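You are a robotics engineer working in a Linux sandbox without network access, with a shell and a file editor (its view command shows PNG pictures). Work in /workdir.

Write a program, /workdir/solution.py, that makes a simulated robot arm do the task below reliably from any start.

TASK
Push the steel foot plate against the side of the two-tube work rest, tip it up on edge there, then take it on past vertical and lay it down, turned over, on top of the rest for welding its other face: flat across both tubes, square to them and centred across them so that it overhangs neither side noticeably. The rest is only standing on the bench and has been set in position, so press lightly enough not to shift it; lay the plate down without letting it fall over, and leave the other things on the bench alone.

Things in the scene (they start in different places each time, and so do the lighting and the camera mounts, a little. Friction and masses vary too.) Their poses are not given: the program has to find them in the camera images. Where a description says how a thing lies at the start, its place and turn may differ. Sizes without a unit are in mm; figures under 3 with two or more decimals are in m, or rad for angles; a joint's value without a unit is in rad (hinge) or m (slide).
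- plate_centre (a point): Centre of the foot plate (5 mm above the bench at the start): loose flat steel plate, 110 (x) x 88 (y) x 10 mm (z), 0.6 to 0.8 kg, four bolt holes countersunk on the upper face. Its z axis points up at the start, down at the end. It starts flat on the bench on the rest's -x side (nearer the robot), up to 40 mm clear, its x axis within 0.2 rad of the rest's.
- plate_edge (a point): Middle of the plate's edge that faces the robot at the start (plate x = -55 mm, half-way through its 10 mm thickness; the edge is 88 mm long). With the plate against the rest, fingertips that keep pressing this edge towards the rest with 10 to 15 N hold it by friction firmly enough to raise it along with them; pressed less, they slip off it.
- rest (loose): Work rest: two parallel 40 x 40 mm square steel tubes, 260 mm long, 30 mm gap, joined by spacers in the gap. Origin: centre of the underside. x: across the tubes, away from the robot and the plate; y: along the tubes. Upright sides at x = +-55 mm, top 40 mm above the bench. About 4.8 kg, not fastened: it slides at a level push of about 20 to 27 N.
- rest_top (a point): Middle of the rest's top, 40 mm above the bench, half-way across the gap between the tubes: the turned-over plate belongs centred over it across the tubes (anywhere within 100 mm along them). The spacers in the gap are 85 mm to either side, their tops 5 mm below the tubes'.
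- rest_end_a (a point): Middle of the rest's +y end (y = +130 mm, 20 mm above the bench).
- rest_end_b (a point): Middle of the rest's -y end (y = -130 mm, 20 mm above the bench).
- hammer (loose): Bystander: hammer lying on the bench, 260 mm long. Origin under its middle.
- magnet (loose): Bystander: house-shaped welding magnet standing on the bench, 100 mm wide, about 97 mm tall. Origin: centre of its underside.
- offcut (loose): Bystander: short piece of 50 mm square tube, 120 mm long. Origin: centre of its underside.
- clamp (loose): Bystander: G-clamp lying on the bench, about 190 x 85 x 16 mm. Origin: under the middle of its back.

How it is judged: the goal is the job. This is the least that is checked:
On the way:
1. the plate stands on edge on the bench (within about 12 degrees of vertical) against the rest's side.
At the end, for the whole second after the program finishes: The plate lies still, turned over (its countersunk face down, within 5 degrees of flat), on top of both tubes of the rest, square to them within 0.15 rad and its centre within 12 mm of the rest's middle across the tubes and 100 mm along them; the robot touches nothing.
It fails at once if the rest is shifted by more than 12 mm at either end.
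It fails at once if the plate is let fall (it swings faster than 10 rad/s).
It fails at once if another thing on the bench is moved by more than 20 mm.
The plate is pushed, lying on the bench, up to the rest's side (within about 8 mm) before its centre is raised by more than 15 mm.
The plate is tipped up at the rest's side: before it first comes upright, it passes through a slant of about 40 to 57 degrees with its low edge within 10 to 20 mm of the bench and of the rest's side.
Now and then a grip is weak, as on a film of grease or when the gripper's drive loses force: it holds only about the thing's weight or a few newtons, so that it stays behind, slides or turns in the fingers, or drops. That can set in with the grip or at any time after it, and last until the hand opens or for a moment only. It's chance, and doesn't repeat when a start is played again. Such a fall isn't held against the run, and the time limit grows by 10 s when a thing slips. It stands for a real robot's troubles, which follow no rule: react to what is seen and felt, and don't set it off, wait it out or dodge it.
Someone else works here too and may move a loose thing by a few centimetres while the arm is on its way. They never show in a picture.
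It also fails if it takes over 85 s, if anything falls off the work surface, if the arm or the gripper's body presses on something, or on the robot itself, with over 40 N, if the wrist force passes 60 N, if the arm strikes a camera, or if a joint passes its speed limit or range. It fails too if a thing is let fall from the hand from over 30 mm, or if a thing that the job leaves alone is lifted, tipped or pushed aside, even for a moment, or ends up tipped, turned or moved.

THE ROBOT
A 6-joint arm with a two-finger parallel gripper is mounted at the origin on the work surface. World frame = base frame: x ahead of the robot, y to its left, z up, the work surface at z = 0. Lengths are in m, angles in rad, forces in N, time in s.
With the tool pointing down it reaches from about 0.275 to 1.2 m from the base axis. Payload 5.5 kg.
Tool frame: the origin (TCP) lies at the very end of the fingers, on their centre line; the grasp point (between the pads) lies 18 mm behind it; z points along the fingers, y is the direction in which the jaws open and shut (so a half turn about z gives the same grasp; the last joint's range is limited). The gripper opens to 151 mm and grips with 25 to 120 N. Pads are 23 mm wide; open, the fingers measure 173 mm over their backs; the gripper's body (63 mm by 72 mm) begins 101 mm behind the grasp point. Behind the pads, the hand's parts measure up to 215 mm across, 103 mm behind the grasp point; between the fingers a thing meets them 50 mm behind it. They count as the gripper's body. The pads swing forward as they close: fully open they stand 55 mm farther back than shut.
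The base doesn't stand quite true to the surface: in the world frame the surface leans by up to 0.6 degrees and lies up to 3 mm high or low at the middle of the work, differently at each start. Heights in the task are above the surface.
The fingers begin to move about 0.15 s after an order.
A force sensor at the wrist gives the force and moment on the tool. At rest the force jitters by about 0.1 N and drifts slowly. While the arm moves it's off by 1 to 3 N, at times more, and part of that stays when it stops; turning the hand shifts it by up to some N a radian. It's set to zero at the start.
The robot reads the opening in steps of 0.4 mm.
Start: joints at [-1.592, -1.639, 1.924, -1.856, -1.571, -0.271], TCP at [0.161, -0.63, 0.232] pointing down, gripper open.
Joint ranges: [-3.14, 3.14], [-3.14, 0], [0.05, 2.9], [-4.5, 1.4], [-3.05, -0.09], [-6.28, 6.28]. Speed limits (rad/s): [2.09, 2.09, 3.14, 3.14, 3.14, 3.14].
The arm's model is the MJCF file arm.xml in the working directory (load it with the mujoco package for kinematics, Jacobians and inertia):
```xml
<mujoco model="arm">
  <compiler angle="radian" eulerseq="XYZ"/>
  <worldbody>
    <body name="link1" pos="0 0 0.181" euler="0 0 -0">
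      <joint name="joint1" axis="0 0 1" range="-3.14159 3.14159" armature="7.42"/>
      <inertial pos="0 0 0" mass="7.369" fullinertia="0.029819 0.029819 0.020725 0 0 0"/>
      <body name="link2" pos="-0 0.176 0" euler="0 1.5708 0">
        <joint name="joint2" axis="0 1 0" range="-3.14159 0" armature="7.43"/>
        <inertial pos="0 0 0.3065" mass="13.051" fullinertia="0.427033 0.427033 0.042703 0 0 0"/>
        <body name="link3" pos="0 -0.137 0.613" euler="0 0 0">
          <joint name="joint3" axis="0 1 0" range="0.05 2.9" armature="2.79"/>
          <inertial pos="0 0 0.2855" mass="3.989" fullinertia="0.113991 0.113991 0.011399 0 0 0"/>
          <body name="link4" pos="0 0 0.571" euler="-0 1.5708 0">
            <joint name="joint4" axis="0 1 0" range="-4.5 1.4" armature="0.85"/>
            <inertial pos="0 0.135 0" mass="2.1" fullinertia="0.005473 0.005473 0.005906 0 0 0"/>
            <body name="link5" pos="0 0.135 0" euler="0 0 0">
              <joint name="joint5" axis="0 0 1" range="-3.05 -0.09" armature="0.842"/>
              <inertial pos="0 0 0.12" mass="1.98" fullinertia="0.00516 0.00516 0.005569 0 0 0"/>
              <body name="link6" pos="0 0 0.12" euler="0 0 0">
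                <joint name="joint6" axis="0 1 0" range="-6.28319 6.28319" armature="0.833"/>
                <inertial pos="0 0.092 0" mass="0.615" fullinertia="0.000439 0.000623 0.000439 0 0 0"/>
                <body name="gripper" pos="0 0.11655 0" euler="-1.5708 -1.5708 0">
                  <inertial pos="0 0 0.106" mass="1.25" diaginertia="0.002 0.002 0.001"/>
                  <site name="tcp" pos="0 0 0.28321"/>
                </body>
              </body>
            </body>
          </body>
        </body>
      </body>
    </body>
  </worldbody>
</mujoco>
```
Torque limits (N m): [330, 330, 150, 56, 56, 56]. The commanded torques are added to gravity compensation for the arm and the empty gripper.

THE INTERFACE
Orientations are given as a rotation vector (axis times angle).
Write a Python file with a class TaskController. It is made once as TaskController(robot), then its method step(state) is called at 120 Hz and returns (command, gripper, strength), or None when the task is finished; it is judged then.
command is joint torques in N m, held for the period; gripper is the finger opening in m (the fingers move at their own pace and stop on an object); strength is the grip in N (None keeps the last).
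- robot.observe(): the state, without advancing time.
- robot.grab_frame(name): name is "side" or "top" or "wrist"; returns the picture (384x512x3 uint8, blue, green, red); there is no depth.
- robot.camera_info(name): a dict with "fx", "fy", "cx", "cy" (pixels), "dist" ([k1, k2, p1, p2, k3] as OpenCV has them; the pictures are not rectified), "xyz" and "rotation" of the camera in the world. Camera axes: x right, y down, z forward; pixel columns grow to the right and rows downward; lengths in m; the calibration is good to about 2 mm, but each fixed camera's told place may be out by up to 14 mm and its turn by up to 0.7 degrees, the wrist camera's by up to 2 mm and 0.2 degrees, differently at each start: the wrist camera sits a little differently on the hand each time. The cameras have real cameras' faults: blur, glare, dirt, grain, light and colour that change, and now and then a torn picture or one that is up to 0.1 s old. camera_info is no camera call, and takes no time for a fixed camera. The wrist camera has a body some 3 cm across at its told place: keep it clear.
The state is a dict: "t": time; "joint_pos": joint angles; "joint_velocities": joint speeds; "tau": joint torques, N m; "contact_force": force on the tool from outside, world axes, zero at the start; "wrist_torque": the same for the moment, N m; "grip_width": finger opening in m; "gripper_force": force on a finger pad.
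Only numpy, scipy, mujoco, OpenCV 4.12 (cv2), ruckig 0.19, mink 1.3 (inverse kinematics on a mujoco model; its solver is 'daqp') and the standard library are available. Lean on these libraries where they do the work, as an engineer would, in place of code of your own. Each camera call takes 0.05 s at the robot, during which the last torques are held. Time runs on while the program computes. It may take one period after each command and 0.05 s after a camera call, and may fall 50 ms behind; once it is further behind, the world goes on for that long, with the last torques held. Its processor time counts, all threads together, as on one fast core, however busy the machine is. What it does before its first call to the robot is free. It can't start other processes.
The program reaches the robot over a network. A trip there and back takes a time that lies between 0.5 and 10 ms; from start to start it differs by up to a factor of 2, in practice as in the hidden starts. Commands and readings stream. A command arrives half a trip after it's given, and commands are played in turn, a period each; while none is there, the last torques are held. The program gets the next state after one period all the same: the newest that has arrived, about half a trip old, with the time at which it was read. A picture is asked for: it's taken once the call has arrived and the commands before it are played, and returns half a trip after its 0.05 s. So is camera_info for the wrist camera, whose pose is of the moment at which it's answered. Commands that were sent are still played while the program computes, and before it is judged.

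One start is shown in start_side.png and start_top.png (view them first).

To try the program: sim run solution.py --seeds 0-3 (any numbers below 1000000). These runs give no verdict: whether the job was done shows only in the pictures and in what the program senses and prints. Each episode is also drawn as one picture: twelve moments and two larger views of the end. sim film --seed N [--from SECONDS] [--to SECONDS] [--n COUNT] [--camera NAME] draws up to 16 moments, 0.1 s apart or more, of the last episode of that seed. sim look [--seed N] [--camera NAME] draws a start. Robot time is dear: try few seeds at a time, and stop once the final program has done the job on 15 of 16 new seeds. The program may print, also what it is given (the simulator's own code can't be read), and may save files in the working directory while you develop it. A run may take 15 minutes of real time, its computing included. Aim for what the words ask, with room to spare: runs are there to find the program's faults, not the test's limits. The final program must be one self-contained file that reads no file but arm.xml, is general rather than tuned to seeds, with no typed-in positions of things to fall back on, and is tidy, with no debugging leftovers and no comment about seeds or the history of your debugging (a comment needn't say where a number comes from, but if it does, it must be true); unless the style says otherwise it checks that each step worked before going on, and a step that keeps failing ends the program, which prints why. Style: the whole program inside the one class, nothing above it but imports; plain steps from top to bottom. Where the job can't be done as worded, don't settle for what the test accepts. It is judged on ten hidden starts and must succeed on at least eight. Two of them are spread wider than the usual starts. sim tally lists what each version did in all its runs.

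View /workdir/start_side.png

View /workdir/start_top.png

```bash
cd /workdir; ls -la; sim --help; cat arm.xml; nproc; python -V
```

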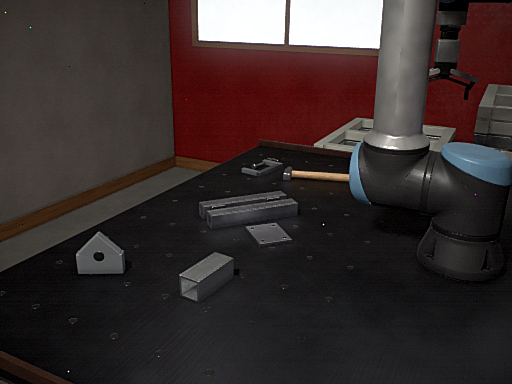

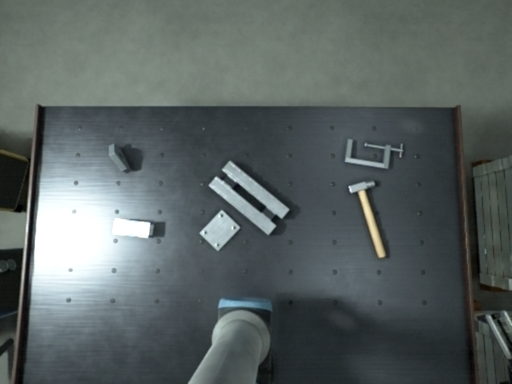

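```text
total 500
drwxr-xr-x  3 agent agent   4096 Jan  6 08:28 .
drwxr-xr-x 23 root  root    4096 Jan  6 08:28 ..
-rw-r--r--  1 agent agent   1917 Jan  1  1970 arm.xml
drwxr-xr-x  2 agent agent   4096 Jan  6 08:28 pics
-rw-r--r--  1 agent agent 279685 Jan  1  1970 start_side.png
-rw-r--r--  1 agent agent 210288 Jan  1  1970 start_top.png
usage: sim [-h] {run,look,film,tally} ...

positional arguments:
  {run,look,film,tally}

options:
  -h, --help            show this help message and exit
<mujoco model="arm">
  <compiler angle="radian" eulerseq="XYZ"/>
  <worldbody>
    <body name="link1" pos="0 0 0.181" euler="0 0 -0">
      <joint name="joint1" axis="0 0 1" range="-3.14159 3.14159" armature="7.42"/>
      <inertial pos="0 0 0" mass="7.369" fullinertia="0.029819 0.029819 0.020725 0 0 0"/>
      <body name="link2" pos="-0 0.176 0" euler="0 1.5708 0">
        <joint name="joint2" axis="0 1 0" range="-3.14159 0" armature="7.43"/>
        <inertial pos="0 0 0.3065" mass="13.051" fullinertia="0.427033 0.427033 0.042703 0 0 0"/>
        <body name="link3" pos="0 -0.137 0.613" euler="0 0 0">
          <joint name="joint3" axis="0 1 0" range="0.05 2.9" armature="2.79"/>
          <inertial pos="0 0 0.2855" mass="3.989" fullinertia="0.113991 0.113991 0.011399 0 0 0"/>
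          <body name="link4" pos="0 0 0.571" euler="-0 1.5708 0">
            <joint name="joint4" axis="0 1 0" range="-4.5 1.4" armature="0.85"/>
            <inertial pos="0 0.135 0" mass="2.1" fullinertia="0.005473 0.005473 0.005906 0 0 0"/>
            <body name="link5" pos="0 0.135 0" euler="0 0 0">
              <joint name="joint5" axis="0 0 1" range="-3.05 -0.09" armature="0.842"/>
              <inertial pos="0 0 0.12" mass="1.98" fullinertia="0.00516 0.00516 0.005569 0 0 0"/>
              <body name="link6" pos="0 0 0.12" euler="0 0 0">
                <joint name="joint6" axis="0 1 0" range="-6.28319 6.28319" armature="0.833"/>
                <inertial pos="0 0.092 0" mass="0.615" fullinertia="0.000439 0.000623 0.000439 0 0 0"/>
                <body name="gripper" pos="0 0.11655 0" euler="-1.5708 -1.5708 0">
                  <inertial pos="0 0 0.106" mass="1.25" diaginertia="0.002 0.002 0.001"/>
                  <site name="tcp" pos="0 0 0.28321"/>
                </body>
              </body>
            </body>
          </body>
        </body>
      </body>
    </body>
  </worldbody>
</mujoco>4
Python 3.13.15
```

```bash
cd /workdir; for c in run look film tally; do sim $c --help; done; ls pics; sim tally
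```

```text
usage: sim run [-h] [--seeds SEEDS] [--film] program

positional arguments:
  program

options:
  -h, --help     show this help message and exit
  --seeds SEEDS
  --film
usage: sim look [-h] [--seed SEED] [--camera CAMERA]

options:
  -h, --help       show this help message and exit
  --seed SEED
  --camera CAMERA
usage: sim film [-h] [--seed SEED] [--from START] [--to STOP] [--n N]
                [--camera CAMERA]

options:
  -h, --help       show this help message and exit
  --seed SEED
  --from START
  --to STOP
  --n N
  --camera CAMERA
usage: sim tally [-h] [program]

positional arguments:
  program

options:
  -h, --help  show this help message and exit
no runs yet
```

```bash
cd /workdir; for s in 1 2 3 4 5 6; do sim look --seed $s --camera top; done; sim look --seed 1 --camera wrist; sim look --seed 1 --camera side; ls pics
```

```text
picture: /workdir/pics/look_1.png
picture: /workdir/pics/look_2.png
picture: /workdir/pics/look_3.png
picture: /workdir/pics/look_4.png
picture: /workdir/pics/look_5.png
picture: /workdir/pics/look_6.png
picture: /workdir/pics/look_7.png
picture: /workdir/pics/look_8.png
look_1.png
look_2.png
look_3.png
look_4.png
look_5.png
look_6.png
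look_7.png
look_8.png
```

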